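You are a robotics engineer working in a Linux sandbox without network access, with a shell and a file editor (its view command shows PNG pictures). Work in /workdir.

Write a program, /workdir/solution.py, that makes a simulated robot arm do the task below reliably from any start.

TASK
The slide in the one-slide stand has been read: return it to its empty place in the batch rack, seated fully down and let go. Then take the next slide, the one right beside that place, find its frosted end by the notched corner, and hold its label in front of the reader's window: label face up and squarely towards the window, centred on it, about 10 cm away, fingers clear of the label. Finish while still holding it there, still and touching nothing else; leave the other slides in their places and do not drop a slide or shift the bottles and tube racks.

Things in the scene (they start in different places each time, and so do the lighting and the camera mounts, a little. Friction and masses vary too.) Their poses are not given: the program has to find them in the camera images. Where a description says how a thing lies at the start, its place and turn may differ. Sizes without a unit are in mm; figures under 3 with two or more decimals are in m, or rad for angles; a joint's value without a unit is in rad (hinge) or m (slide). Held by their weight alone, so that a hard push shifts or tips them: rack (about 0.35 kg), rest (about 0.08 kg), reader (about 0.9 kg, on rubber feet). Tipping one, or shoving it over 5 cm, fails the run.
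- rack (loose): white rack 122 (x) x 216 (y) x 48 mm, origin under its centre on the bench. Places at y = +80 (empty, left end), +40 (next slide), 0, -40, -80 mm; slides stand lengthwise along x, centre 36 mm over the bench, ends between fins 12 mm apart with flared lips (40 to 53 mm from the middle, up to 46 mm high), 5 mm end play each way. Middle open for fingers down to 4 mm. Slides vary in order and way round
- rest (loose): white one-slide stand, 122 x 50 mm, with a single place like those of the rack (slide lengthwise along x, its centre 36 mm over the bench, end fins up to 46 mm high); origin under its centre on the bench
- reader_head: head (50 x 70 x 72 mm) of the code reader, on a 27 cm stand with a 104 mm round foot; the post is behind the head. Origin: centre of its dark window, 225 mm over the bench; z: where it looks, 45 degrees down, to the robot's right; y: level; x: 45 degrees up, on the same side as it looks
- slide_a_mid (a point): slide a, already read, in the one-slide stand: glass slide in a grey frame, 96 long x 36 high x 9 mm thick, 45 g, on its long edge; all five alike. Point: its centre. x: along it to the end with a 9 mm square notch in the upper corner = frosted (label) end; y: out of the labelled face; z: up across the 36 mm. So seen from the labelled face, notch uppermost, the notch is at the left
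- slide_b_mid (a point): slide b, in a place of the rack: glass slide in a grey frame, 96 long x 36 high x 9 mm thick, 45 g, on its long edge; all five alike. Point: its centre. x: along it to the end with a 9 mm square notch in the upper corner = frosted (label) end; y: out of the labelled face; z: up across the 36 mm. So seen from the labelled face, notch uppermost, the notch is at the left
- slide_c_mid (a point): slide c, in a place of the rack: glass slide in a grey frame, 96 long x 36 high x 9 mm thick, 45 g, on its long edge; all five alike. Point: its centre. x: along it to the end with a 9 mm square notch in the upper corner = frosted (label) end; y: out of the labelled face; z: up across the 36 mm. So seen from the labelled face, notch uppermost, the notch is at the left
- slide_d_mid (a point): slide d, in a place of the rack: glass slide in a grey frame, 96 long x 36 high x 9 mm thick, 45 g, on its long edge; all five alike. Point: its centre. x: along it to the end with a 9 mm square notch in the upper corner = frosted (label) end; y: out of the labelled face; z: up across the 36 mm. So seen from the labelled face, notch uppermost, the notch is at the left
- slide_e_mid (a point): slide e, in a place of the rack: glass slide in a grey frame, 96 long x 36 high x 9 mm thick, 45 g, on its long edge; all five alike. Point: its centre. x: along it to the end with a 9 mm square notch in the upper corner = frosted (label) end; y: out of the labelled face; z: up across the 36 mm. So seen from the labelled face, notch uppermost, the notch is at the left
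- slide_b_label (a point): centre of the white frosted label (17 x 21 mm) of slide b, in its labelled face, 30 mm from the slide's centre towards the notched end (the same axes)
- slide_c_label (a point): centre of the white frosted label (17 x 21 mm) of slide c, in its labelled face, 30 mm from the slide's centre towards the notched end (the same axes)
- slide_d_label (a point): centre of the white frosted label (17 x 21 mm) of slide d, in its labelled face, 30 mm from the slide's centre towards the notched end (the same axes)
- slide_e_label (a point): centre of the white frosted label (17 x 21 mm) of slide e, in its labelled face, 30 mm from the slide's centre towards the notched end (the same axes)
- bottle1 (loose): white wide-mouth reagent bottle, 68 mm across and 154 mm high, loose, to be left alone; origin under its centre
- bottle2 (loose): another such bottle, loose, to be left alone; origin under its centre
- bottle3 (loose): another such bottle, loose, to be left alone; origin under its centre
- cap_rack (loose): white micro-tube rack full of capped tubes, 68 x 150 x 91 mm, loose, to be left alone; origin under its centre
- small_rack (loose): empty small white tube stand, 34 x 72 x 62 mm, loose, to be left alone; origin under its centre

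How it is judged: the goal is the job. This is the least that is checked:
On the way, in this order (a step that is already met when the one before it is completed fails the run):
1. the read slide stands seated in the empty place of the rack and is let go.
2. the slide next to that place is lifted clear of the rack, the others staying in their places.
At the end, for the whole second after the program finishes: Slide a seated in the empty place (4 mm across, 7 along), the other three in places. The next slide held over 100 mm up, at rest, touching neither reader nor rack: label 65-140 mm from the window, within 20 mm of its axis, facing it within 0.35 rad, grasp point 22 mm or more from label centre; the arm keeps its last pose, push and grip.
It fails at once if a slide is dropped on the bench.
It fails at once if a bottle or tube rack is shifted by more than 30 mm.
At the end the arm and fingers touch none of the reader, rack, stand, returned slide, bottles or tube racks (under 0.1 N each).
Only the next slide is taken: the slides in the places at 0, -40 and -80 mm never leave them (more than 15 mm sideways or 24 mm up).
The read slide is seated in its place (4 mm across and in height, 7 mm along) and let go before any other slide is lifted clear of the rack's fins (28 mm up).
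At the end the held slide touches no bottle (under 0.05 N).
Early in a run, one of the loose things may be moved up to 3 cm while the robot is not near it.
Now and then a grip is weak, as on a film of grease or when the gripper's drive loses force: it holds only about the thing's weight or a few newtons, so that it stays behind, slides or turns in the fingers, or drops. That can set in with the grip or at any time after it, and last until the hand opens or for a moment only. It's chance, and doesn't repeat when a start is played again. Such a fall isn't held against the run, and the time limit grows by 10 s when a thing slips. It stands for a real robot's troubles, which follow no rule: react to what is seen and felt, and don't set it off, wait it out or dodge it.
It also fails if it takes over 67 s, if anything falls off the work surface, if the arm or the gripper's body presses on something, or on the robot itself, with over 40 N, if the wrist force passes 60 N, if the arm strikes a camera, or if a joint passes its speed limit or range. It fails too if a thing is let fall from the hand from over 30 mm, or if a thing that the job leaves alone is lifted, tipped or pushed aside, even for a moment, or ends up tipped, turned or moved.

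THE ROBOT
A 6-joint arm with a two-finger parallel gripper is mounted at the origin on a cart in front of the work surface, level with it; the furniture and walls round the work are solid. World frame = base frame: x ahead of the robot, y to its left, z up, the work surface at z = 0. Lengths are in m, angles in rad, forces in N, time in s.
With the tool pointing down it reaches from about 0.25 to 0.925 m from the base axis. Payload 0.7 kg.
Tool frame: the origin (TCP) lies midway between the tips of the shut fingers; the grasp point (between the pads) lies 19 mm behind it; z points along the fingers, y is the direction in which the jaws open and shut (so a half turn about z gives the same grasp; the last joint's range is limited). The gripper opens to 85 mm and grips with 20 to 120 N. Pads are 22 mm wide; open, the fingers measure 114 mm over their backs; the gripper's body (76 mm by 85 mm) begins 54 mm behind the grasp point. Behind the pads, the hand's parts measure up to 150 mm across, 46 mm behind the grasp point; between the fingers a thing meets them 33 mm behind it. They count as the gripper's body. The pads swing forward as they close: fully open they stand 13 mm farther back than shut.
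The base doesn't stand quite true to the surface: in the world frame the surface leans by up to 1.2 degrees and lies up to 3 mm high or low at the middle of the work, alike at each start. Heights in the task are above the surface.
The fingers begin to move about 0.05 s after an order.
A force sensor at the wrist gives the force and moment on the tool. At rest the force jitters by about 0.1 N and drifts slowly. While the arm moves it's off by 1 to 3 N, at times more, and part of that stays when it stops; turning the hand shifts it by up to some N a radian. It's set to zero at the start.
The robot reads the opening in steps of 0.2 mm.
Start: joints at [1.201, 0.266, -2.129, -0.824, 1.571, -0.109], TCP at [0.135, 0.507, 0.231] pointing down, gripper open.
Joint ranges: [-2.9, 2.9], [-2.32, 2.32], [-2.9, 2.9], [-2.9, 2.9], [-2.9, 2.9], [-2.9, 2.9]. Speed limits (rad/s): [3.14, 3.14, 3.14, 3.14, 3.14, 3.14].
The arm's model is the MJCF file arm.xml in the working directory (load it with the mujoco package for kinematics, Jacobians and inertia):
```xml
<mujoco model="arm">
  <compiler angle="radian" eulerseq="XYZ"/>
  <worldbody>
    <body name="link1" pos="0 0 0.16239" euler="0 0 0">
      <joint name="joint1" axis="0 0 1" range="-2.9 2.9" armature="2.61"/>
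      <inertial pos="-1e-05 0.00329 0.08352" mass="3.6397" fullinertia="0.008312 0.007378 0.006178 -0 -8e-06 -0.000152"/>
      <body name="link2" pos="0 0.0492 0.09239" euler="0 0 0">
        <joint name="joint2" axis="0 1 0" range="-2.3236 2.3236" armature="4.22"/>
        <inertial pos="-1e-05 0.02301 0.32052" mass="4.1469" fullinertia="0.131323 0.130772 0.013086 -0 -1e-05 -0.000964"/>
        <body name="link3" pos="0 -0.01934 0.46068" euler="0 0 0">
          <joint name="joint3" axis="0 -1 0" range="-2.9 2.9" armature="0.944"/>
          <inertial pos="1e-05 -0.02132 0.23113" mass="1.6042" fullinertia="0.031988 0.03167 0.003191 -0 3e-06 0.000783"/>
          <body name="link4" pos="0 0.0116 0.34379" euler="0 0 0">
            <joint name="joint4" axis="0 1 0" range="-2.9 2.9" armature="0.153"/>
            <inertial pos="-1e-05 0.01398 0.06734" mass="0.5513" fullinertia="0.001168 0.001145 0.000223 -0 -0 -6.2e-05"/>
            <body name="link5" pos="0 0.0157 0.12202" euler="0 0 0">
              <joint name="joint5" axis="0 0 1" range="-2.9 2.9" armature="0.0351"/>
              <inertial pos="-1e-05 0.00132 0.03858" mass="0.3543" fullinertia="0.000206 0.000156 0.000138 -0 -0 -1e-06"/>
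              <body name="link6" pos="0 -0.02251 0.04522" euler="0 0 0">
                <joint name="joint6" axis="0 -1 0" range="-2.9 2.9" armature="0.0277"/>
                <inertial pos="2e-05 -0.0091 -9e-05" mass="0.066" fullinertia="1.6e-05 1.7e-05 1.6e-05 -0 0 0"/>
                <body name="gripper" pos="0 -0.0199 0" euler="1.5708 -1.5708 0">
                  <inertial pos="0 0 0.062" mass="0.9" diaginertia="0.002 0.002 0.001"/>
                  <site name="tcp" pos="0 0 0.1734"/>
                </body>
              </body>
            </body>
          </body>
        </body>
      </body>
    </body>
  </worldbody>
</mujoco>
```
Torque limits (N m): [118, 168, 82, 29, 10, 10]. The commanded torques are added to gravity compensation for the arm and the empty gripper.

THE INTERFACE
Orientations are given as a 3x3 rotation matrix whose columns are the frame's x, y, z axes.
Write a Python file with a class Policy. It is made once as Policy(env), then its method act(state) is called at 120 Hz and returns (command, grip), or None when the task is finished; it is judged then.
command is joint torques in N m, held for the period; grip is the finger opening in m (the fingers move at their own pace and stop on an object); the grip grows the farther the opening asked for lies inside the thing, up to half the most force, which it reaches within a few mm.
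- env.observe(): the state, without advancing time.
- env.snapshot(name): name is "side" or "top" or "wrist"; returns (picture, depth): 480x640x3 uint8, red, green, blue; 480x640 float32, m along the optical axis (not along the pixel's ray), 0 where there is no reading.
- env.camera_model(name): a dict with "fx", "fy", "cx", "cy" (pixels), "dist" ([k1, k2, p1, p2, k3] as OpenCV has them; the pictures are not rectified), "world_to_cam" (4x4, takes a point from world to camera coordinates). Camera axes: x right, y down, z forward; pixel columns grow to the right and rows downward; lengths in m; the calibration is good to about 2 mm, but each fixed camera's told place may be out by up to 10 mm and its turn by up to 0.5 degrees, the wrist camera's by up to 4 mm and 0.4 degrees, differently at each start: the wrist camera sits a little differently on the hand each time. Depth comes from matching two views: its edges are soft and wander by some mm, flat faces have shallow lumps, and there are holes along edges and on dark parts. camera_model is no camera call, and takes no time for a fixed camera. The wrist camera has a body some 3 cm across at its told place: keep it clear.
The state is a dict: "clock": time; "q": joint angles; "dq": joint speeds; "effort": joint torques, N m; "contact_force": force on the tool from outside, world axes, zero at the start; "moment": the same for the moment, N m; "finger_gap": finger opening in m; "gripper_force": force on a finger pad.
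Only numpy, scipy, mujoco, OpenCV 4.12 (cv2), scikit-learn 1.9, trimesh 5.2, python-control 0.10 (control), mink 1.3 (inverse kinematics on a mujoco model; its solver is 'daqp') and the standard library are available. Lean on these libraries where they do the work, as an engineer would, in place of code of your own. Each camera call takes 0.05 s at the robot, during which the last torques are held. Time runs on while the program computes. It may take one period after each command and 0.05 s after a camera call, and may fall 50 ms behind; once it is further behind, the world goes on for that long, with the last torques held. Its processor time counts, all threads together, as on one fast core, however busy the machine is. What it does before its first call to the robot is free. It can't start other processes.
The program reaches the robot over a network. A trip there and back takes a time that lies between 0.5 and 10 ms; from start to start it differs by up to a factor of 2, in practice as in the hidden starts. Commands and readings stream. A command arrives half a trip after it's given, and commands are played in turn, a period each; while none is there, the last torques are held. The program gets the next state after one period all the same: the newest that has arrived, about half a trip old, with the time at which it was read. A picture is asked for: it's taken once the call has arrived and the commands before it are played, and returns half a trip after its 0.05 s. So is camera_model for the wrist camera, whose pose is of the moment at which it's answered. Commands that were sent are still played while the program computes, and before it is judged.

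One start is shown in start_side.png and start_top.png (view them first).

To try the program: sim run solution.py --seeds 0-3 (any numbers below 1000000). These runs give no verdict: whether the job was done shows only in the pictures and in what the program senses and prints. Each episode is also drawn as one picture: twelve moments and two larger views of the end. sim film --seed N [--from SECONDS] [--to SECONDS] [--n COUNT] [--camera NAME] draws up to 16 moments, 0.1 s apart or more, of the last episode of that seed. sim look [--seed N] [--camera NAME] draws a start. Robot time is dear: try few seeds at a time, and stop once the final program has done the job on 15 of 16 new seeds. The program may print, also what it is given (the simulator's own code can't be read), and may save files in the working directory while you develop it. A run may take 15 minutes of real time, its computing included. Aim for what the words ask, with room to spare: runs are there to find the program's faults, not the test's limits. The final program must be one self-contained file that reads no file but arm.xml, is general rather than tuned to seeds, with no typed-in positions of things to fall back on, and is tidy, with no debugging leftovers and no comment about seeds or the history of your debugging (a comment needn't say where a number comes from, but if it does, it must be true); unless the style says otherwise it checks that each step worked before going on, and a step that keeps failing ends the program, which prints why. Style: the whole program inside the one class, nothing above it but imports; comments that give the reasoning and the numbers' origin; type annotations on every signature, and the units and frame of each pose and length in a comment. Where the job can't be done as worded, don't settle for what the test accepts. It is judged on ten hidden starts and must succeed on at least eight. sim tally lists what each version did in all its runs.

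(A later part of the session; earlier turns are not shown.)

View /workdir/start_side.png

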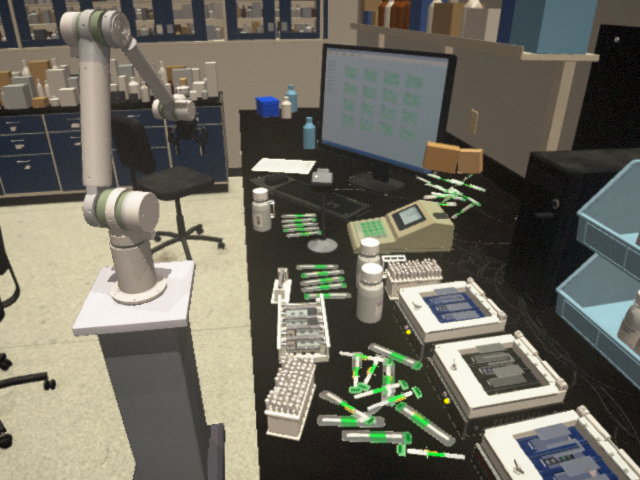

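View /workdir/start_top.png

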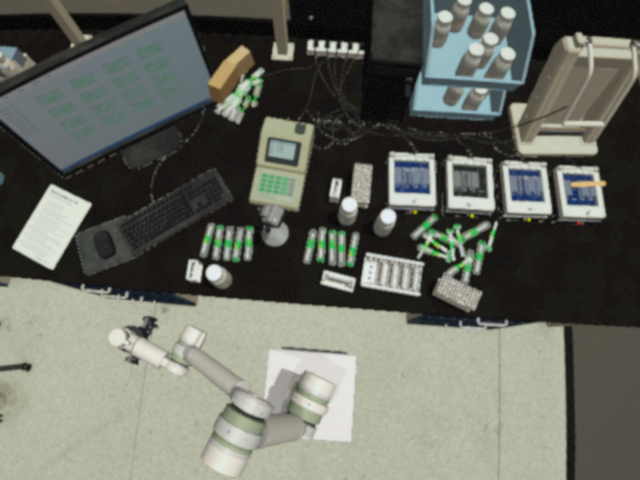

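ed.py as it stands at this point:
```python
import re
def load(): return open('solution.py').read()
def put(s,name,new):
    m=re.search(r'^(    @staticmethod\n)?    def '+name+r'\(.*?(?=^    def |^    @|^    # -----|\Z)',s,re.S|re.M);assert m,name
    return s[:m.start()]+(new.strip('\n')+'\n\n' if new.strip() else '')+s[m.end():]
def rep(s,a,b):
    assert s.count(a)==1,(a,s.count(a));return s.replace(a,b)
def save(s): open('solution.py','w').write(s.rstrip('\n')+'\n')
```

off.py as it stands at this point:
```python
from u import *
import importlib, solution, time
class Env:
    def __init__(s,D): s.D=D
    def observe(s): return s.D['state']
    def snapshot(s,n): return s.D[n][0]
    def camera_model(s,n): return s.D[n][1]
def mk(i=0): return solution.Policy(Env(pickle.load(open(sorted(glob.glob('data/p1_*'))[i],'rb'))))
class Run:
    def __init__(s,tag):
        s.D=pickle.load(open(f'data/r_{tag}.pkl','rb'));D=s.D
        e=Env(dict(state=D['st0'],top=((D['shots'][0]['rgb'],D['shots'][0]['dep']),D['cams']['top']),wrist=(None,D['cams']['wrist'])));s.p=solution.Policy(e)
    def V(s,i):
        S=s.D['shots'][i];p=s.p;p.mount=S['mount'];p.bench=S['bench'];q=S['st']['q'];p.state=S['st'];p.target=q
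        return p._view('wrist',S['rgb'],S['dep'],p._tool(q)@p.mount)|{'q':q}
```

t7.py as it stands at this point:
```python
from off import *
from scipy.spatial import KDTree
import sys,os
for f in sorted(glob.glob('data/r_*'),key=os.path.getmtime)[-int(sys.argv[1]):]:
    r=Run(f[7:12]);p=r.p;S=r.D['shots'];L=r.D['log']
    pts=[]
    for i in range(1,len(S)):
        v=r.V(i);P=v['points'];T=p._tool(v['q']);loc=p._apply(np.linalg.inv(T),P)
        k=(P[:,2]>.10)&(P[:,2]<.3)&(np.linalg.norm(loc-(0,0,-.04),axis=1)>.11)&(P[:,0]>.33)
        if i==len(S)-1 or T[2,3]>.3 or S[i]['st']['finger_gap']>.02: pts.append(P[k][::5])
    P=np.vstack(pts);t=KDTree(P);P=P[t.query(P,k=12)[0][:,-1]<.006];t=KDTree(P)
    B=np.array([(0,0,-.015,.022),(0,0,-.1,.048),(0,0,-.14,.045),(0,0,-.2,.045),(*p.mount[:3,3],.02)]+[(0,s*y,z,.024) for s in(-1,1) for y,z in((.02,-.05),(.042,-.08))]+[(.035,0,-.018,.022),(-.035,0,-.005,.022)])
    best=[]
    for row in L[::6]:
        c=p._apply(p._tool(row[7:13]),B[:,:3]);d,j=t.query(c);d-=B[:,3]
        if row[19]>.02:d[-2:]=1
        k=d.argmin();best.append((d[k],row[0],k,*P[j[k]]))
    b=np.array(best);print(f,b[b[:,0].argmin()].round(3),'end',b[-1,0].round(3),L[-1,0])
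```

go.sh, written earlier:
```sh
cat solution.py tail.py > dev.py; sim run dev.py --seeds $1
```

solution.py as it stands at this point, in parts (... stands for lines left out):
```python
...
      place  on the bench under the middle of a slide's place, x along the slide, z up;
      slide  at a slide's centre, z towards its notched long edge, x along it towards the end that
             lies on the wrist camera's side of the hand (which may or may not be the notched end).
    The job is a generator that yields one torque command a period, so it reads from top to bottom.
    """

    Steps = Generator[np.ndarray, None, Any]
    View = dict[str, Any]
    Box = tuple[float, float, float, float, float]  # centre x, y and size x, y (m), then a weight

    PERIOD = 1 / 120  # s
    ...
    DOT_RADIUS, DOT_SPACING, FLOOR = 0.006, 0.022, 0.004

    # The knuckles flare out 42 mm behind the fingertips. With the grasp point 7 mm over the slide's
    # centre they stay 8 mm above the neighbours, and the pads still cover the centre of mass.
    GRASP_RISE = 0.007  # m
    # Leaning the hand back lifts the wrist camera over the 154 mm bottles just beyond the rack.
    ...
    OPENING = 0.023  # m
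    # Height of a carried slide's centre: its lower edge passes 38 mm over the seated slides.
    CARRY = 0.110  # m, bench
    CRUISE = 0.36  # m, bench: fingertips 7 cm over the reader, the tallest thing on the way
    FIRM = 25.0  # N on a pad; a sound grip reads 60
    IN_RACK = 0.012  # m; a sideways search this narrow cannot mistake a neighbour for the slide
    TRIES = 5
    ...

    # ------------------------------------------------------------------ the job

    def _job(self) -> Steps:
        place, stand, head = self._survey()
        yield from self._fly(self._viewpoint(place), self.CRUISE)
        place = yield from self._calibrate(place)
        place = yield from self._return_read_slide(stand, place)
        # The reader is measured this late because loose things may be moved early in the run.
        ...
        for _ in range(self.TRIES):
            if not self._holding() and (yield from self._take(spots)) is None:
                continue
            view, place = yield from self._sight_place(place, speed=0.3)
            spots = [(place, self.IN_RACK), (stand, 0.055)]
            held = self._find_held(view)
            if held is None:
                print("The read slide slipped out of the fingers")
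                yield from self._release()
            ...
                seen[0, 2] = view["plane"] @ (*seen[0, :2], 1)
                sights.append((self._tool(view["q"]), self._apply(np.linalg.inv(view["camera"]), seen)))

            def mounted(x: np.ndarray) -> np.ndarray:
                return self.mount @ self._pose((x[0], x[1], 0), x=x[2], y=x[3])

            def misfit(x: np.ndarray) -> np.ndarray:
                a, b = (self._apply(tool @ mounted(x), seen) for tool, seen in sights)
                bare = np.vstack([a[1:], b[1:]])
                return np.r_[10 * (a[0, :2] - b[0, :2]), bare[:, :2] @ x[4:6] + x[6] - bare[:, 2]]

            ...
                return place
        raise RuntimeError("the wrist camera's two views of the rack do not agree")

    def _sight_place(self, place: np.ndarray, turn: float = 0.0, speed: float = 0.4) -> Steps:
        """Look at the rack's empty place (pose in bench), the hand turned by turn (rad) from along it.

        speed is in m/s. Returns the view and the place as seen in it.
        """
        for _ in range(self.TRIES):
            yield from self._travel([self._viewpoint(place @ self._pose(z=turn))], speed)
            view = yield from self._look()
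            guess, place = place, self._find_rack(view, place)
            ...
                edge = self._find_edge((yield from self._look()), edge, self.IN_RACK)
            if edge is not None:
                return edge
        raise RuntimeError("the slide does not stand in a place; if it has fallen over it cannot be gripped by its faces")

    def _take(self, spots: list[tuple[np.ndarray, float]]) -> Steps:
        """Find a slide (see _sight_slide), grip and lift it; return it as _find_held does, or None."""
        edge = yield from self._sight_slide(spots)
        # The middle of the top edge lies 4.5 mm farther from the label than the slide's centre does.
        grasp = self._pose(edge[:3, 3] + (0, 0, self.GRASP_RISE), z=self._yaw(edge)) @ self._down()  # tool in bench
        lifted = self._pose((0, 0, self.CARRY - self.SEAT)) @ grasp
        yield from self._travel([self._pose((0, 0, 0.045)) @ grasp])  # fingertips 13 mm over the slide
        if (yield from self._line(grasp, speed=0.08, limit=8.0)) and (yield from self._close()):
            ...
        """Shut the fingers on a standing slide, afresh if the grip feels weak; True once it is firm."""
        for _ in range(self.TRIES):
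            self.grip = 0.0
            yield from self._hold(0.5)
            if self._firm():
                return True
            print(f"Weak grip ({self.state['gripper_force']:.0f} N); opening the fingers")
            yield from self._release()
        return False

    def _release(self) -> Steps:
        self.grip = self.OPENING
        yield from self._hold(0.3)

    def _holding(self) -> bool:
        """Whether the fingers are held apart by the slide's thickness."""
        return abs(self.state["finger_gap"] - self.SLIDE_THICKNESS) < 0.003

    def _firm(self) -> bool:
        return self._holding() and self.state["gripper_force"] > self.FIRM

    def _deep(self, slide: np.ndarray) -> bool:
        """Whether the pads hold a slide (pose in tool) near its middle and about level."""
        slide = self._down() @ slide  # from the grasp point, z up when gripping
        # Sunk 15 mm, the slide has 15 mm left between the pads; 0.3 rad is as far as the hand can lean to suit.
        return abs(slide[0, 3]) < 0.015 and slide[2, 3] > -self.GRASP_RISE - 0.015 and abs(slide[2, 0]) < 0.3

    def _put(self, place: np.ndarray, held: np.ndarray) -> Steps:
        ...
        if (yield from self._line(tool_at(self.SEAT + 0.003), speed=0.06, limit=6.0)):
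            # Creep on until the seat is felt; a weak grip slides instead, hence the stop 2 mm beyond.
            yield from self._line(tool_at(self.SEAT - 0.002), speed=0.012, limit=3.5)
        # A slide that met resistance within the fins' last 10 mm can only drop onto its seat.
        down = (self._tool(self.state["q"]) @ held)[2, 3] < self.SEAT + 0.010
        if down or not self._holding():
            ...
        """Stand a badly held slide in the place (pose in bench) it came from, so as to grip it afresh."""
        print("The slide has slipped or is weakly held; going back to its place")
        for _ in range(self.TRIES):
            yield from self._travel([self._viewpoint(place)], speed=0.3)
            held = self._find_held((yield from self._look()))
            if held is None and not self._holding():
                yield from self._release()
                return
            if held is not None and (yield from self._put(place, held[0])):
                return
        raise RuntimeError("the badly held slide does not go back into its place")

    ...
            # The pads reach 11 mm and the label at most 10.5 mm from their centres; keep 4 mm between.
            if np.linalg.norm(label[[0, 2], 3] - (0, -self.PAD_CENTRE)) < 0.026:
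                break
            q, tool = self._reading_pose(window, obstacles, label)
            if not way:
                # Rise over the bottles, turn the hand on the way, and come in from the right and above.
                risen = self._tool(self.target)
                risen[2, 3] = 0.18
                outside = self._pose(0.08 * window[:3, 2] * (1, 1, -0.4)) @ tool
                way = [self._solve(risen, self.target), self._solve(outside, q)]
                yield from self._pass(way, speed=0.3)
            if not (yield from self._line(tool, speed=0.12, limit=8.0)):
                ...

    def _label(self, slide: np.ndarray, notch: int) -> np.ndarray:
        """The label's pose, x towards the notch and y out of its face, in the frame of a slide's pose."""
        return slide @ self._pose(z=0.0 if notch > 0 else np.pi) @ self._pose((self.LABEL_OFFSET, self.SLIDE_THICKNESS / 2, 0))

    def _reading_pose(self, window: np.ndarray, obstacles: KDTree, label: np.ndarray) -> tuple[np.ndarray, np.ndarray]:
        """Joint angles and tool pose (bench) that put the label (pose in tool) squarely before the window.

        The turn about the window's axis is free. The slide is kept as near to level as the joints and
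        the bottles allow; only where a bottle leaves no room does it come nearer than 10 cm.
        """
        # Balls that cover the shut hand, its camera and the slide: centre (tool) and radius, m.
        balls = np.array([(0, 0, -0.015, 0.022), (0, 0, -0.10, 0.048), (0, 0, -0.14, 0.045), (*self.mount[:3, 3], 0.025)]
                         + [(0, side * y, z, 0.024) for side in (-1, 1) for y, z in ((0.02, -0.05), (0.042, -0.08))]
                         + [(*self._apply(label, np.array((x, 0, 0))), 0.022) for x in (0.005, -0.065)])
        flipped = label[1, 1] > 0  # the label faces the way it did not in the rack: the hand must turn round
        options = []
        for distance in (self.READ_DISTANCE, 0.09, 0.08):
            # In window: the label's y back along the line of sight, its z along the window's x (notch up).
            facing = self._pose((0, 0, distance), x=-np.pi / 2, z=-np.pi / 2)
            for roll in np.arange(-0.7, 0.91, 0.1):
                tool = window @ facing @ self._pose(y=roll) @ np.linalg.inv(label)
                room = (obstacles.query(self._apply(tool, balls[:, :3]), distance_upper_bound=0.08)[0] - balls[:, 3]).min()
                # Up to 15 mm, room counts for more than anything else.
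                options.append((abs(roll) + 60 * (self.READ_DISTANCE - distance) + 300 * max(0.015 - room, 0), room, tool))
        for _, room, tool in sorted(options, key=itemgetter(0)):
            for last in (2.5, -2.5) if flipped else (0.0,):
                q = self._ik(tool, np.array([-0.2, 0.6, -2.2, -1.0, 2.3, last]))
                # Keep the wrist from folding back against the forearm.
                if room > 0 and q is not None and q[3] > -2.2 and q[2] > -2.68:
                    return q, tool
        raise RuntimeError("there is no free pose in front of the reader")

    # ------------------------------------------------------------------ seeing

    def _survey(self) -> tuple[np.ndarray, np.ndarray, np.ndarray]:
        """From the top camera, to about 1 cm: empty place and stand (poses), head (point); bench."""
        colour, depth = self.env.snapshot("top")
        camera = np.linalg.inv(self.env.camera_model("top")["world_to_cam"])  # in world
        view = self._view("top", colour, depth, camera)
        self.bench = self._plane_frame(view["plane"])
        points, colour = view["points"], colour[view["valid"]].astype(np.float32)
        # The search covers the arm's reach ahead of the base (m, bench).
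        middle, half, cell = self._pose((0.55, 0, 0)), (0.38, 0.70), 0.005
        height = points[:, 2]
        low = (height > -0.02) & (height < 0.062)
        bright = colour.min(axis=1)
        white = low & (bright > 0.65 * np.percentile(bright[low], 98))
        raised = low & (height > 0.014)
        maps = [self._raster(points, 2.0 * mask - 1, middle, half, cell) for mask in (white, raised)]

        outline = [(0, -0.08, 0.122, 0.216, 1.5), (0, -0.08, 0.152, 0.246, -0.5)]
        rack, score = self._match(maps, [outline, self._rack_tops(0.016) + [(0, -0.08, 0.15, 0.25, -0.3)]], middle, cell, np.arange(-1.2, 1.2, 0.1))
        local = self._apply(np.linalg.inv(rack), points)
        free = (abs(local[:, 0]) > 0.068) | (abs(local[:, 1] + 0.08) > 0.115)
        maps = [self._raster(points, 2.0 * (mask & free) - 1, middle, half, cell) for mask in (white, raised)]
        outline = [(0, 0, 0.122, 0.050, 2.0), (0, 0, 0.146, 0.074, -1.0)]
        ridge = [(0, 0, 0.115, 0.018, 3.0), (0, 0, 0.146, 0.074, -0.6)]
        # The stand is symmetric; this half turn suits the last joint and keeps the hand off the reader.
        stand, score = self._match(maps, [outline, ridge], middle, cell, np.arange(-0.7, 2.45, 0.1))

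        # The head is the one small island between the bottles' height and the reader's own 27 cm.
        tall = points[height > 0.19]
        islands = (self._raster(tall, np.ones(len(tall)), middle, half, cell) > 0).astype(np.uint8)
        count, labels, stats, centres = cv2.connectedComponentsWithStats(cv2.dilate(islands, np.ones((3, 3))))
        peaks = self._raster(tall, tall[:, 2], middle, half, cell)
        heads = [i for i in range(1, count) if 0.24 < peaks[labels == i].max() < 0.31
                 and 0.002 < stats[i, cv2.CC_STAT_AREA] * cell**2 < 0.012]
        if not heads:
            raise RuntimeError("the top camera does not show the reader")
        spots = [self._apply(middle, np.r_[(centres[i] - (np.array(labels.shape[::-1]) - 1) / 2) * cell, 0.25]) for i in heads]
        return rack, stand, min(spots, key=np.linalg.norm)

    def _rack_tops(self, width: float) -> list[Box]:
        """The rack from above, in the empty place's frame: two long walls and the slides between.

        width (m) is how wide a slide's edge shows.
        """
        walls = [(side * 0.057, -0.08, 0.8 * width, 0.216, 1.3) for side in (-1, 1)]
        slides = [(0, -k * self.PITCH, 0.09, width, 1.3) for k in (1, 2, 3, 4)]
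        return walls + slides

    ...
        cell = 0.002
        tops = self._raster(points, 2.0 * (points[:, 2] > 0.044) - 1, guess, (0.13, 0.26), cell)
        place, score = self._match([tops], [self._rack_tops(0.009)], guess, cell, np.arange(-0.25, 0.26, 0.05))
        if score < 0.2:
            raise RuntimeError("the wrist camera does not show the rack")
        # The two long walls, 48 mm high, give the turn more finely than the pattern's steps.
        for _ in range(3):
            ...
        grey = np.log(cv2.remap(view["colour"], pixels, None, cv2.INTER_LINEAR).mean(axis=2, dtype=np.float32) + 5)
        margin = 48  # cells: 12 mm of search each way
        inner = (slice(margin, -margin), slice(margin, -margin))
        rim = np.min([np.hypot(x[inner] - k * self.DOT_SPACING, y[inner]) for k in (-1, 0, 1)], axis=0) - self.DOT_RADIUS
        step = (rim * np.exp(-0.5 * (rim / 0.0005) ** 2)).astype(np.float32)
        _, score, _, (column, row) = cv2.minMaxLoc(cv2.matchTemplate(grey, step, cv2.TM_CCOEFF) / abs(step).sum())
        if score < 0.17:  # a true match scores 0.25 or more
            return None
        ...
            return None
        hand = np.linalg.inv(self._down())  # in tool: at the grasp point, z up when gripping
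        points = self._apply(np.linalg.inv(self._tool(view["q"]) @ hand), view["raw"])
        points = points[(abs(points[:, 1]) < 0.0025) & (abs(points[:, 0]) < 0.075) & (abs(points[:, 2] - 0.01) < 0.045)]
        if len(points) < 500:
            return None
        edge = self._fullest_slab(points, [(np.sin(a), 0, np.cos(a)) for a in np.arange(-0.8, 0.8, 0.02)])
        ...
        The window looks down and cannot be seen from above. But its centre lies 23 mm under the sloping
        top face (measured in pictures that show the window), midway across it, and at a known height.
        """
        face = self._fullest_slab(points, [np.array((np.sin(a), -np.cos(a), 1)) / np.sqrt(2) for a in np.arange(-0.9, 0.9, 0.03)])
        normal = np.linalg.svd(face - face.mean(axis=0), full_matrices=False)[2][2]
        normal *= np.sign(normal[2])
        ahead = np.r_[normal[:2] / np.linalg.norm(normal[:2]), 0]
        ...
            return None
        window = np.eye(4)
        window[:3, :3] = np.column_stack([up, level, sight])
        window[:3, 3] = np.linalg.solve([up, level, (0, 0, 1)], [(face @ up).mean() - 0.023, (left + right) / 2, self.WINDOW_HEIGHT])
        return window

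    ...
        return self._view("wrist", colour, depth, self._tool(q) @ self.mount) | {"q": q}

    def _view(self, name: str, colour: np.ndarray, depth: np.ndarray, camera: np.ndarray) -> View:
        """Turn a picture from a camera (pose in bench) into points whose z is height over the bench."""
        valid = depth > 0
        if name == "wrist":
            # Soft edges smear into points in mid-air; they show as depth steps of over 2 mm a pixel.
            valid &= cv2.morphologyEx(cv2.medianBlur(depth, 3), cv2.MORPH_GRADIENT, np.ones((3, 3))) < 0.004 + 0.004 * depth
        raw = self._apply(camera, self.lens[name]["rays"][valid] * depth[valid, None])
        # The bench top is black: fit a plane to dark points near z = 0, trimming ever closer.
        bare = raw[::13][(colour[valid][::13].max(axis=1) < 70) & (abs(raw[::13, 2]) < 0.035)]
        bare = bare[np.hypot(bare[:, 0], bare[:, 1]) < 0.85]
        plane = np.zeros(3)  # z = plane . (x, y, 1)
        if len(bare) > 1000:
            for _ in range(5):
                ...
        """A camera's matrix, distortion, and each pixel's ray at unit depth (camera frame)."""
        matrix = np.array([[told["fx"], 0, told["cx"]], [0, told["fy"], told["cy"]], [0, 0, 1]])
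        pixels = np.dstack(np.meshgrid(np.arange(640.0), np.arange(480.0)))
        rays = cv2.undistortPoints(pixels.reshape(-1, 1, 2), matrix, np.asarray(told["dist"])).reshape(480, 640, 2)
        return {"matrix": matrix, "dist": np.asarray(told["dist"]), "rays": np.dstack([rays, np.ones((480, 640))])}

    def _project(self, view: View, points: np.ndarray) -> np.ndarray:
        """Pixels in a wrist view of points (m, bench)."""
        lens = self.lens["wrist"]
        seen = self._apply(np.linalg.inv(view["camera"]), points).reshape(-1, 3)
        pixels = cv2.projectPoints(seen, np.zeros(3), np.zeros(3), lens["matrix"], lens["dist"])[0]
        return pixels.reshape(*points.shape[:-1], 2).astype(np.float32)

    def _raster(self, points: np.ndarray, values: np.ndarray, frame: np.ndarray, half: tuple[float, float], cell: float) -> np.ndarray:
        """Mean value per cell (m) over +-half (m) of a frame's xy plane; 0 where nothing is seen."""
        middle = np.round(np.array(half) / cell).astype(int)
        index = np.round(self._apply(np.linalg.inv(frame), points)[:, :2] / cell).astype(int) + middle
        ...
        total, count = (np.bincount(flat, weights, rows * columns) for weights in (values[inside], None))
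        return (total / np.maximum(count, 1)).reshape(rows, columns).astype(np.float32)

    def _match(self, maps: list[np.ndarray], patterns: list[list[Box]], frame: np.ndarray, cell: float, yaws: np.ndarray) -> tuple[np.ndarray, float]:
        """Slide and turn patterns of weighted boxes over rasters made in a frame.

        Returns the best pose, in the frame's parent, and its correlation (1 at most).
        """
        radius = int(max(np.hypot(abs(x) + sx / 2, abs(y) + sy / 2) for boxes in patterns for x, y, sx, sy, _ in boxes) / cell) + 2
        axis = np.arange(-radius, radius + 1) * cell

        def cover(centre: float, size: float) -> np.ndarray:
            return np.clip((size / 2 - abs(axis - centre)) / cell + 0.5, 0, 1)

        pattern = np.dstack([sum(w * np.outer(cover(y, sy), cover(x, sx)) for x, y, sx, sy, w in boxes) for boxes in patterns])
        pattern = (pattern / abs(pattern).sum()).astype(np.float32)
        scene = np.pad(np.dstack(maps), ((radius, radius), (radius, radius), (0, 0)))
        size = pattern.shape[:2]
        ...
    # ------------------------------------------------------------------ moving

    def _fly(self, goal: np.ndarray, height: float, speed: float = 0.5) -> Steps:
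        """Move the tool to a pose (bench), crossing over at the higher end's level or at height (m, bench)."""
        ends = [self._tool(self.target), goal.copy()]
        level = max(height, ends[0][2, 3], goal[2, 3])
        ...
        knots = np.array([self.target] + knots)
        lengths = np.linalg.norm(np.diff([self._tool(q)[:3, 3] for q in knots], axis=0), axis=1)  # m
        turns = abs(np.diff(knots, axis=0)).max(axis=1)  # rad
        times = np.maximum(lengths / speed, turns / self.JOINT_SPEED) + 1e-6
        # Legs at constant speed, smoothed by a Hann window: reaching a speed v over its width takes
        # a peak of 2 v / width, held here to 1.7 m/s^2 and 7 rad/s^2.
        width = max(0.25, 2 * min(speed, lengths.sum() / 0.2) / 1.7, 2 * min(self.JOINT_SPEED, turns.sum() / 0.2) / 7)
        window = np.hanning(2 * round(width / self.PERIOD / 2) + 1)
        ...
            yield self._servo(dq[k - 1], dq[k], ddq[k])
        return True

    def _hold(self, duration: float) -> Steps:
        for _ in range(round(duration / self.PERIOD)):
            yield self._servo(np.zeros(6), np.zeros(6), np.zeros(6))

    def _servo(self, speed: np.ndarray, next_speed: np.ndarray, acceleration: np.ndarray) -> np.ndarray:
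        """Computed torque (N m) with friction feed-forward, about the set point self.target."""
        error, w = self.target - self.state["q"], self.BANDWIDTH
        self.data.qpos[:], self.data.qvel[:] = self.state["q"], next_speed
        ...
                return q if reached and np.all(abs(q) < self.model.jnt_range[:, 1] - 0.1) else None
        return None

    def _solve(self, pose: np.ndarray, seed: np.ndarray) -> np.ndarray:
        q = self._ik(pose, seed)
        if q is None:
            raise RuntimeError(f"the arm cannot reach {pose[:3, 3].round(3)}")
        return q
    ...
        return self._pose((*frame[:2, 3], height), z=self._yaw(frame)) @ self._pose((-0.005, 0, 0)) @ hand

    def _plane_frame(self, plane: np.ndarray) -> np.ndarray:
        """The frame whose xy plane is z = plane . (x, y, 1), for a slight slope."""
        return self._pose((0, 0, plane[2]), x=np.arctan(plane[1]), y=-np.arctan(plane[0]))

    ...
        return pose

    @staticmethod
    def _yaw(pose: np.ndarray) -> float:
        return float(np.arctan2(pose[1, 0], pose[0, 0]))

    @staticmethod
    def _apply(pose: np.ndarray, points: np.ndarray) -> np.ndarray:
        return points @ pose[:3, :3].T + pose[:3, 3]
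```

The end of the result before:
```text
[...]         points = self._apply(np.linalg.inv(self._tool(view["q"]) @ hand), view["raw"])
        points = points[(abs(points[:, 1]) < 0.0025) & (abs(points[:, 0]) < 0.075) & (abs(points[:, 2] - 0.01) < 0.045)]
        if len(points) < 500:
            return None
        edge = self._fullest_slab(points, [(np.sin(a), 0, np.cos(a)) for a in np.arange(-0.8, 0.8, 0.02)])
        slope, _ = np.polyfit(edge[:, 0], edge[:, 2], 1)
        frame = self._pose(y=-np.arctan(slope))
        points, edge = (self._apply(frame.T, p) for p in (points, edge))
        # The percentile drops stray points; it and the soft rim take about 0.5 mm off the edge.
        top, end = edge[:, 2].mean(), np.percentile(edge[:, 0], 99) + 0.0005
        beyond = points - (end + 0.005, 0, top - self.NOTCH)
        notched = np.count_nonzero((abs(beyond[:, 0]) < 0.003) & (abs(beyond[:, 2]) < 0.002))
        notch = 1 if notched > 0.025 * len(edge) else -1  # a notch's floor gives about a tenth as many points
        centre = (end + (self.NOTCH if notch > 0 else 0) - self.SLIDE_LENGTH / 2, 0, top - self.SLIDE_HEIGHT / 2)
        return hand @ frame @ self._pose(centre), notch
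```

```bash
cd /workdir; python - <<'E'
from ed import *
s=load()
s=rep(s,'''    The job is a generator that yields one torque command a period, so it reads from top to bottom.
''','''    The window's frame is the task's. The job is a generator that yields one torque command a period,
    so it reads from top to bottom. A step that keeps failing raises RuntimeError, which ends the job.
''')
s=rep(s,"    View = dict[str, Any]\n","    View = dict[str, Any]  # a picture and its points; see _view\n")
s=rep(s,"centre they stay 8 mm above","centre they stay about 8 mm above")
s=rep(s,"fingertips 7 cm over the reader","fingertips 8 cm over the reader")
s=rep(s,"    FIRM = 25.0","    # Where the last straight move to the reader starts (m, window frame, from its end): mostly back\n    # along the hand's own axis, so that hand and slide come down past the bottles, not across them.\n    APPROACH = np.array([0.07, 0.0, 0.01])\n    FIRM = 25.0")
s=rep(s,"    def _job(self) -> Steps:\n        place, stand, head = self._survey()\n",'    def _job(self) -> Steps:\n        """The whole task, step by step."""\n        place, stand, head = self._survey()  # two poses and a point (m), in bench\n')
s=rep(s,'''            view, place = yield from self._sight_place(place, speed=0.3)
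            spots = [(place, self.IN_RACK), (stand, 0.055)]
            held = self._find_held(view)
''','''            yield from self._travel([self._viewpoint(place)], speed=0.3)
            held = None
            if self._holding():
                view, place = yield from self._sight_place(place)
                held = self._find_held(view)
            spots = [(place, self.IN_RACK), (stand, 0.055)]  # from here on it is likelier in the rack
''')
s=rep(s,"turn: float = 0.0, speed: float = 0.4) -> Steps:","turn: float = 0.0) -> Steps:")
s=rep(s,"        speed is in m/s. Returns the view and the place as seen in it.","        Returns the view and the place as seen in it (bench).")
s=rep(s,"self._pose(z=turn))], speed)","self._pose(z=turn))])")
s=rep(s,'''            def mounted(x: np.ndarray) -> np.ndarray:
''','''            def mounted(x: np.ndarray) -> np.ndarray:
                """The camera in tool, shifted by x[:2] (m) and tilted by x[2:4] (rad) in its own frame."""
''')
s=rep(s,'''            def misfit(x: np.ndarray) -> np.ndarray:
''','''            def misfit(x: np.ndarray) -> np.ndarray:
                """How far (m) the views disagree on the place and miss the bench's plane, x[4:]."""
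''')
s=rep(s,'''RuntimeError("the slide does not stand in a place; if it has fallen over it cannot be gripped by its faces")''','''RuntimeError("the slide does not stand in a place, and a fallen one cannot be picked up")''')
s=rep(s,'''        grasp = self._pose(edge[:3, 3] + (0, 0, self.GRASP_RISE), z=self._yaw(edge)) @ self._down()  # tool in bench
''','''        # grasp and lifted are tool poses in bench.
        grasp = self._pose(edge[:3, 3] + (0, 0, self.GRASP_RISE), z=self._yaw(edge)) @ self._down()
''')
s=rep(s,"            yield from self._hold(0.5)\n","            yield from self._hold(0.5)  # the fingers shut and their force settles\n")
s=rep(s,"    def _release(self) -> Steps:\n",'    def _release(self) -> Steps:\n        """Open the fingers, no wider than the neighbouring slides allow."""\n')
s=rep(s,"    def _firm(self) -> bool:\n",'    def _firm(self) -> bool:\n        """Whether a slide is held with a sound force."""\n')
s=rep(s,"# Sunk 15 mm, the slide has 15 mm left between the pads; 0.3 rad is as far as the hand can lean to suit.","# Sunk 15 mm, the slide has 15 mm left between the pads; up to 0.3 rad the hand leans to suit.")
s=rep(s,"        return abs(slide[0, 3]) < 0.015 and","        return abs(slide[0, 3]) < 0.015 and")
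s=rep(s,"# A slide that met resistance within the fins' last 10 mm can only drop onto its seat.","# Within 10 mm of its seat the slide is well down between the fins and can be let go.")
s=rep(s,'''                # Rise over the bottles, turn the hand on the way, and come in from the right and above.
                risen = self._tool(self.target)
                risen[2, 3] = 0.18
                outside = self._pose(0.08 * window[:3, 2] * (1, 1, -0.4)) @ tool
''','''                # Rise 5 cm over the bottles and turn the hand on the way across (tool poses in bench).
                risen = self._tool(self.target)
                risen[2, 3] = 0.205
                outside = self._pose(window[:3, :3] @ self.APPROACH) @ tool
''')
s=rep(s,"        return slide @ self._pose(z=0.0 if notch > 0 else np.pi) @ self._pose((self.LABEL_OFFSET, self.SLIDE_THICKNESS / 2, 0))","        # With x to the notch and z to the notched edge, the labelled face is the +y one.\n        notched = slide @ self._pose(z=0.0 if notch > 0 else np.pi)\n        return notched @ self._pose((self.LABEL_OFFSET, self.SLIDE_THICKNESS / 2, 0))")
s=put(s,'_reading_pose','''
    def _reading_pose(self, window: np.ndarray, obstacles: KDTree, label: np.ndarray) -> tuple[np.ndarray, np.ndarray]:
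        """Joint angles and tool pose (bench) that put the label (in tool) squarely before the window (in bench).

        The turn about the window's axis is free. The slide is kept as near to level as the joints and
        the obstacles (m, bench) allow; only where a bottle leaves no room does it come nearer than 10 cm.
        """
        # Balls that cover the shut hand, its camera and the slide: centre (m, tool) and radius (m).
        balls = np.array(
            [(0, 0, -0.015, 0.022), (0, 0, -0.10, 0.048), (0, 0, -0.14, 0.045), (*self.mount[:3, 3], 0.025)]
            + [(0, side * y, z, 0.024) for side in (-1, 1) for y, z in ((0.02, -0.05), (0.042, -0.08))]
            + [(*self._apply(label, np.array((x, 0, 0))), 0.022) for x in (0.005, -0.065)])
        sweep = np.linspace(0, 1, 4)[:, None, None] * (window[:3, :3] @ self.APPROACH)  # m, bench
        options = []
        for distance in (self.READ_DISTANCE, 0.09, 0.08):
            # The label in window: its y back along the line of sight, its z along the window's x (notch up).
            facing = self._pose((0, 0, distance), x=-np.pi / 2, z=-np.pi / 2)
            for roll in np.arange(-0.7, 0.91, 0.1):
                tool = window @ facing @ self._pose(y=roll) @ np.linalg.inv(label)
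                nearest = obstacles.query(self._apply(tool, balls[:, :3]) + sweep, distance_upper_bound=0.065)[0]
                room = (nearest - balls[:, 3]).min()  # m
                # In rad of roll: 1 cm nearer costs 0.6, and each mm that the room falls short of 15 costs 0.3.
                cost = abs(roll) + 60 * (self.READ_DISTANCE - distance) + 300 * max(0.015 - room, 0)
                options.append((cost, room, tool))
        # A label that faced right in the rack needs the hand turned round, either way, by the last joint.
        turns = (2.5, -2.5) if label[1, 1] > 0 else (0.0,)
        for _, room, tool in sorted(options, key=itemgetter(0)):
            for last in turns:
                q = self._ik(tool, np.array([-0.2, 0.6, -2.2, -1.0, 2.3, last]))  # elbow up, hand tilted left
                # The bounds keep the wrist from folding back against the forearm.
                if room > 0 and q is not None and q[3] > -2.2 and q[2] > -2.68:
                    return q, tool
        raise RuntimeError("there is no free pose in front of the reader")
''')
s=put(s,'_survey','''
    def _survey(self) -> tuple[np.ndarray, np.ndarray, np.ndarray]:
        """From the top camera, to 2 cm: the empty place and the stand (poses), the head (m); all in bench."""
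        colour, depth = self.env.snapshot("top")
        camera = np.linalg.inv(self.env.camera_model("top")["world_to_cam"])  # in world
        view = self._view("top", colour, depth, camera)
        self.bench = self._plane_frame(view["plane"])
        points, bright = view["points"], colour[view["valid"]].min(axis=1)
        # The search covers the arm's reach ahead of the base: its middle, half sizes and cell (m, bench).
        middle, half, cell = self._pose((0.55, 0, 0)), (0.38, 0.70), 0.005

        # Rack and stand are white outlines on the black bench, with ridges no higher than a slide.
        height = points[:, 2]
        low = (height > -0.02) & (height < 0.062)
        white = low & (bright > 0.65 * np.percentile(bright[low], 98))
        raised = low & (height > 0.014)
        maps = [self._raster(points, 2.0 * mask - 1, middle, half, cell) for mask in (white, raised)]
        # Each pattern is a shape on a larger negative box, so that its surroundings count against it.
        outline = [(0, -0.08, 0.122, 0.216, 1.5), (0, -0.08, 0.152, 0.246, -0.5)]
        ridges = self._rack_tops(0.016) + [(0, -0.08, 0.15, 0.25, -0.3)]  # blurred to 16 mm from so far
        place, rack_score = self._match(maps, [outline, ridges], middle, cell, np.arange(-1.2, 1.2, 0.1))

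        local = self._apply(np.linalg.inv(place), points)
        free = (abs(local[:, 0]) > 0.068) | (abs(local[:, 1] + 0.08) > 0.115)  # outside the rack
        maps = [self._raster(points, 2.0 * (mask & free) - 1, middle, half, cell) for mask in (white, raised)]
        outline = [(0, 0, 0.122, 0.050, 2.0), (0, 0, 0.146, 0.074, -1.0)]
        ridges = [(0, 0, 0.115, 0.018, 3.0), (0, 0, 0.146, 0.074, -0.6)]
        # The stand is symmetric; this half turn suits the last joint and leans the hand off the reader.
        stand, stand_score = self._match(maps, [outline, ridges], middle, cell, np.arange(-0.7, 2.45, 0.1))
        if min(rack_score, stand_score) < 0.35:  # true matches score 0.6 or more
            raise RuntimeError("the top camera does not show the rack and the stand")

        # Above the 154 mm bottles, and apart from the hand, the head is a small island about 27 cm high.
        hand = self._tool(self.target)[:2, 3]
        tall = points[(height > 0.19) & (np.linalg.norm(points[:, :2] - hand, axis=1) > 0.15)]
        heights = self._raster(tall, tall[:, 2], middle, half, cell)
        islands = cv2.dilate((heights > 0).astype(np.uint8), np.ones((3, 3)))
        count, labels, stats, centres = cv2.connectedComponentsWithStats(islands)
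        centres = (centres - (np.array(labels.shape[::-1]) - 1) / 2) * cell + middle[:2, 3]
        heads = [centres[i] for i in range(1, count)
                 if 0.24 < heights[labels == i].max() < 0.31 and 0.002 < stats[i, cv2.CC_STAT_AREA] * cell**2 < 0.012]
        if not heads:
            raise RuntimeError("the top camera does not show the reader")
        return place, stand, np.r_[min(heads, key=np.linalg.norm), self.WINDOW_HEIGHT]
''')
s=rep(s,"        width (m) is how wide a slide's edge shows.","        width (m) is how wide a slide's edge shows. The rack's middle is 80 mm to the right of that place.")
s=rep(s,"        if score < 0.2:\n","        if score < 0.2:  # a true match scores about 0.4, the far end being out of the picture\n")
s=rep(s,"        rim = np.min([np.hypot(x[inner] - k * self.DOT_SPACING, y[inner]) for k in (-1, 0, 1)], axis=0) - self.DOT_RADIUS\n        step = (rim * np.exp(-0.5 * (rim / 0.0005) ** 2)).astype(np.float32)\n","        radii = [np.hypot(x[inner] - k * self.DOT_SPACING, y[inner]) for k in (-1, 0, 1)]\n        rim = np.min(radii, axis=0) - self.DOT_RADIUS  # m outside the nearest dot\n        step = (rim * np.exp(-0.5 * (rim / 0.0005) ** 2)).astype(np.float32)  # dark inside, light outside\n")
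s=rep(s,"        points = points[(abs(points[:, 1]) < 0.0025) & (abs(points[:, 0]) < 0.075) & (abs(points[:, 2] - 0.01) < 0.045)]\n","        # Keep the middle 5 mm of the slide's thickness, which leaves the pads out (m, hand).\n        points = points[np.all(abs(points - (0, 0, 0.01)) < (0.075, 0.0025, 0.045), axis=1)]\n")
s=rep(s,"        face = self._fullest_slab(points, [np.array((np.sin(a), -np.cos(a), 1)) / np.sqrt(2) for a in np.arange(-0.9, 0.9, 0.03)])\n","        # The face looks 45 degrees up and roughly to the robot's right.\n        normals = [np.array((np.sin(a), -np.cos(a), 1)) / np.sqrt(2) for a in np.arange(-0.9, 0.9, 0.03)]\n        face = self._fullest_slab(points, normals)\n")
s=rep(s,"        window[:3, 3] = np.linalg.solve([up, level, (0, 0, 1)], [(face @ up).mean() - 0.023, (left + right) / 2, self.WINDOW_HEIGHT])","        offsets = [(face @ up).mean() - 0.023, (left + right) / 2, self.WINDOW_HEIGHT]\n        window[:3, 3] = np.linalg.solve([up, level, (0, 0, 1)], offsets)")
s=rep(s,'''"""Turn a picture from a camera (pose in bench) into points whose z is height over the bench."""''','''"""Turn a picture and its depth (m) from a camera (pose in bench) into points (m, bench).

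        "raw" are the points as measured; in "points" z is the height over the plane that this same
        picture gives for the bench, which cancels most of the camera's error. "bare" lie on that plane.
        """''')
s=rep(s,"            valid &= cv2.morphologyEx(cv2.medianBlur(depth, 3), cv2.MORPH_GRADIENT, np.ones((3, 3))) < 0.004 + 0.004 * depth","            steps = cv2.morphologyEx(cv2.medianBlur(depth, 3), cv2.MORPH_GRADIENT, np.ones((3, 3)))\n            valid &= steps < 0.004 + 0.004 * depth")
s=rep(s,"        bare = bare[np.hypot(bare[:, 0], bare[:, 1]) < 0.85]\n","        bare = bare[np.hypot(bare[:, 0], bare[:, 1]) < 0.85]  # the part within reach\n")
s=rep(s,"        rays = cv2.undistortPoints(pixels.reshape(-1, 1, 2), matrix, np.asarray(told[\"dist\"])).reshape(480, 640, 2)\n        return {\"matrix\": matrix, \"dist\": np.asarray(told[\"dist\"]),","        dist = np.asarray(told[\"dist\"])\n        rays = cv2.undistortPoints(pixels.reshape(-1, 1, 2), matrix, dist).reshape(480, 640, 2)\n        return {\"matrix\": matrix, \"dist\": dist,")
s=rep(s,"frame: np.ndarray, half: tuple[float, float], cell: float) -> np.ndarray:\n        \"\"\"Mean value per cell (m) over +-half (m) of a frame's xy plane; 0 where nothing is seen.\"\"\"","frame: np.ndarray,\n                half: tuple[float, float], cell: float) -> np.ndarray:\n        \"\"\"Mean value of points (m, bench) per cell (m), over +-half (m) of a frame (in bench); 0 where unseen.\"\"\"")
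s=rep(s,"frame: np.ndarray, cell: float, yaws: np.ndarray) -> tuple[np.ndarray, float]:","frame: np.ndarray,\n               cell: float, yaws: np.ndarray) -> tuple[np.ndarray, float]:")
s=rep(s,'''over rasters made in a frame.

        Returns the best pose, in the frame's parent, and its correlation (1 at most).''','''over rasters made in a frame (in bench).

        cell is in m, yaws in rad from that frame. Returns the best pose (bench) and its correlation (1 at most).''')
s=rep(s,"        radius = int(max(np.hypot(abs(x) + sx / 2, abs(y) + sy / 2) for boxes in patterns for x, y, sx, sy, _ in boxes) / cell) + 2\n","        corners = [np.hypot(abs(x) + sx / 2, abs(y) + sy / 2) for boxes in patterns for x, y, sx, sy, _ in boxes]\n        radius = int(max(corners) / cell) + 2  # cells\n")
s=rep(s,"size: float) -> np.ndarray:\n            return np.clip",'size: float) -> np.ndarray:\n            """The share of each cell inside an interval (m, pattern\'s frame)."""\n            return np.clip')
s=rep(s,"for x, y, sx, sy, w in boxes) for boxes in patterns])","for x, y, sx, sy, w in boxes)\n                             for boxes in patterns])")
s=rep(s,'''"""Move the tool to a pose (bench), crossing over at the higher end's level or at height (m, bench)."""''','''"""Move the tool to a pose (bench) at a speed (m/s), crossing no lower than either end or height (m, bench)."""''')
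s=rep(s,"        times = np.maximum(lengths","        if turns.sum() < 1e-4:\n            return True\n        times = np.maximum(lengths")
s=rep(s,"a peak of 2 v / width, held here to 1.7 m/s^2 and 7 rad/s^2.","a peak of 2 v / width. On a long move that is 1.7 m/s^2 or 7 rad/s^2.")
s=rep(s,"    def _hold(self, duration: float) -> Steps:\n",'    def _hold(self, duration: float) -> Steps:\n        """Stay at the set point for a duration (s)."""\n')
s=rep(s,'''"""Computed torque (N m) with friction feed-forward, about the set point self.target."""''','''"""Computed torque (N m) about the set point, given its joint speeds (rad/s) and acceleration (rad/s^2)."""''')
s=rep(s,"seed: np.ndarray) -> np.ndarray:\n        q = self._ik",'seed: np.ndarray) -> np.ndarray:\n        """As _ik, for a tool pose (bench) that the job cannot do without."""\n        q = self._ik')
s=rep(s,"xy plane is z = plane . (x, y, 1), for a slight slope.","xy plane is z = plane . (x, y, 1) (m) in its parent, for a slight slope.")
s=rep(s,"    def _yaw(pose: np.ndarray) -> float:\n",'    def _yaw(pose: np.ndarray) -> float:\n        """The heading (rad) of a pose\'s x axis in its parent frame."""\n')
s=rep(s,"points: np.ndarray) -> np.ndarray:\n        return points @",'points: np.ndarray) -> np.ndarray:\n        """Points (m) taken from a pose\'s own frame to its parent."""\n        return points @')
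save(s)
E
awk 'length>120{print FILENAME": "FNR": "length}' solution.py; python -m pyflakes solution.py 2>/dev/null
cat > t8.py <<'E'
from off import *
import os
for f in sorted(glob.glob('data/r_*')):
    r=Run(f[7:12]);p=r.p;sc=[];m0=p._match
    def mm(*a):
        x=m0(*a);sc.append(round(x[1],2));return x
    p._match=mm;a,b,c=p._survey();v=r.V(1);a2=p._find_rack(v,a);print(f[7:12],sc,a[:2,3],a2[:2,3],b[:2,3],round(p._yaw(b),1),c,p._find_dots(v,a2) is not None)
E
python t8.py; sh go.sh 6 | grep -v drawn; sh go.sh 13 | grep -v drawn; python t7.py 2
```

```text
09252 [0.63, 0.72, 0.38] [ 0.46  -0.175] [ 0.4496 -0.184 ] [ 0.44 -0.06] 1.6 [0.5249 0.147  0.225 ] True
221e9 [0.63, 0.75, 0.41] [ 0.46  -0.195] [ 0.4518 -0.1969] [ 0.43 -0.06] 1.6 [0.5339 0.2003 0.225 ] True
24b10 [0.79, 0.86, 0.45] [ 0.45  -0.185] [ 0.4558 -0.201 ] [ 0.425 -0.03 ] 1.4 [0.564  0.1453 0.225 ] True
3978d [0.59, 0.74, 0.5] [ 0.435 -0.21 ] [ 0.4324 -0.2   ] [ 0.43 -0.04] 1.7 [0.589  0.1223 0.225 ] True
44f1a [0.63, 0.67, 0.44] [ 0.44  -0.195] [ 0.4389 -0.199 ] [ 0.43  -0.025] 1.8 [0.5312 0.1557 0.225 ] True
56178 [0.64, 0.79, 0.45] [ 0.465 -0.19 ] [ 0.4617 -0.1845] [ 0.435 -0.06 ] 1.6 [0.5529 0.1233 0.225 ] True
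6c9fd [0.57, 0.74, 0.44] [ 0.44 -0.23] [ 0.4345 -0.2239] [ 0.42 -0.09] 1.5 [0.4733 0.1175 0.225 ] True
76467 [0.49, 0.81, 0.48] [ 0.435 -0.225] [ 0.4356 -0.219 ] [ 0.415 -0.1  ] 1.7 [0.5814 0.1718 0.225 ] True
793de [0.8, 0.8, 0.49] [ 0.45 -0.18] [ 0.4513 -0.1819] [ 0.43  -0.075] 1.5 [0.544  0.1496 0.225 ] True
8dbbb [0.78, 0.78, 0.45] [ 0.475 -0.185] [ 0.471 -0.181] [ 0.44 -0.04] 1.5 [0.6035 0.1291 0.225 ] True
922be [0.78, 0.84, 0.29] [ 0.445 -0.205] [ 0.4511 -0.211 ] [ 0.425 -0.02 ] 1.8 [0.551  0.1631 0.225 ] True
92a30 [0.71, 0.72, 0.41] [ 0.45  -0.195] [ 0.4537 -0.2014] [ 0.42  -0.055] 1.8 [0.4773 0.1375 0.225 ] True
af03c [0.64, 0.76, 0.44] [ 0.44  -0.205] [ 0.4441 -0.2099] [ 0.41 -0.03] 1.4 [0.4767 0.1379 0.225 ] True
b0fc9 [0.67, 0.77, 0.45] [ 0.45 -0.17] [ 0.4494 -0.1803] [ 0.425 -0.04 ] 1.5 [0.5807 0.1377 0.225 ] True
b2aac [0.76, 0.79, 0.48] [ 0.495 -0.21 ] [ 0.486  -0.2102] [ 0.44 -0.02] 1.7 [0.5575 0.1898 0.225 ] True
c49af [0.7, 0.83, 0.5] [ 0.455 -0.205] [ 0.4496 -0.1904] [ 0.43 -0.04] 1.6 [0.4927 0.1529 0.225 ] True
c90b0 [0.71, 0.74, 0.42] [ 0.5  -0.19] [ 0.4798 -0.1961] [ 0.445 -0.075] 1.4 [0.5399 0.159  0.225 ] True
ce49b [0.7, 0.79, 0.39] [ 0.49 -0.2 ] [ 0.4686 -0.2059] [ 0.445 -0.05 ] 1.4 [0.5992 0.1365 0.225 ] True
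cf356 [0.68, 0.82, 0.47] [ 0.49  -0.185] [ 0.4812 -0.1821] [ 0.435 -0.02 ] 1.8 [0.5427 0.1525 0.225 ] True
cf4e9 [0.69, 0.74, 0.42] [ 0.455 -0.185] [ 0.4427 -0.1923] [ 0.435 -0.045] 1.6 [0.5456 0.1437 0.225 ] True
e418b [0.66, 0.8, 0.45] [ 0.465 -0.22 ] [ 0.456  -0.2179] [ 0.435 -0.02 ] 1.8 [0.488  0.1192 0.225 ] True
f3923 [0.62, 0.71, 0.39] [ 0.46  -0.175] [ 0.4576 -0.1847] [ 0.435 -0.065] 1.4 [0.5153 0.1134 0.225 ] True
seed 6: ran (26.89 s, 0.83 s of it while the program computed)
  peaks (forces smoothed over 0.04 s; joint_speed as a share of its limit): {'wrist_N': 5.86, 'joint_speed': 0.64}
  printed:
      . 9.8 held [ 5.4473 -0.     -7.3479] -0.001 1
      . 11.2 held [ 5.0327 -0.     -7.2981] -0.003 1
    The read slide is [ 0.5 -0.3 -0.5] mm off its seat
      . 22.3 held [ 3.9516  0.     -7.3399] -0.002 1
      . pose [-0.3   0.74 -2.16 -1.45  2.47 -0.3 ] [0.6298 0.1094 0.225 ] 0.3
      . 25.6 held [ 4.4449  0.     -7.3817] -0.002 1
    The label is at [  0.3  -0.5 100.1] mm in the window's frame
    Done at 25.6 s
    tag 8dbbb end 25.5833
1 run
seed 13: ran (27.66 s, 0.62 s of it while the program computed)
  peaks (forces smoothed over 0.04 s; joint_speed as a share of its limit): {'wrist_N': 3.13, 'joint_speed': 0.63}
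  printed:
      . 10.7 held [ 3.7773  0.     -6.569 ] -0.002 1
      . 12.1 held [ 3.6811  0.     -6.3687] -0.009 1
    The read slide is [ 0.5 -0.5  0. ] mm off its seat
      . 23.3 held [ 4.3713  0.     -6.5911] -0.002 1
      . pose [-0.34  0.57 -2.03 -0.72  2.32 -0.64] [0.5895 0.0877 0.225 ] 0.0
      . 26.4 held [ 3.891   0.     -6.3236] -0.002 1
    The label is at [  0.4   0.5 100.1] mm in the window's frame
    Done at 26.4 s
    tag ce49b end 26.35
1 run
data/r_8dbbb.pkl [ 0.015 24.892  8.     0.642 -0.063  0.152] end 0.02 25.5833
data/r_ce49b.pkl [ 0.026 25.467  9.     0.646 -0.05   0.155] end 0.029 26.35
```

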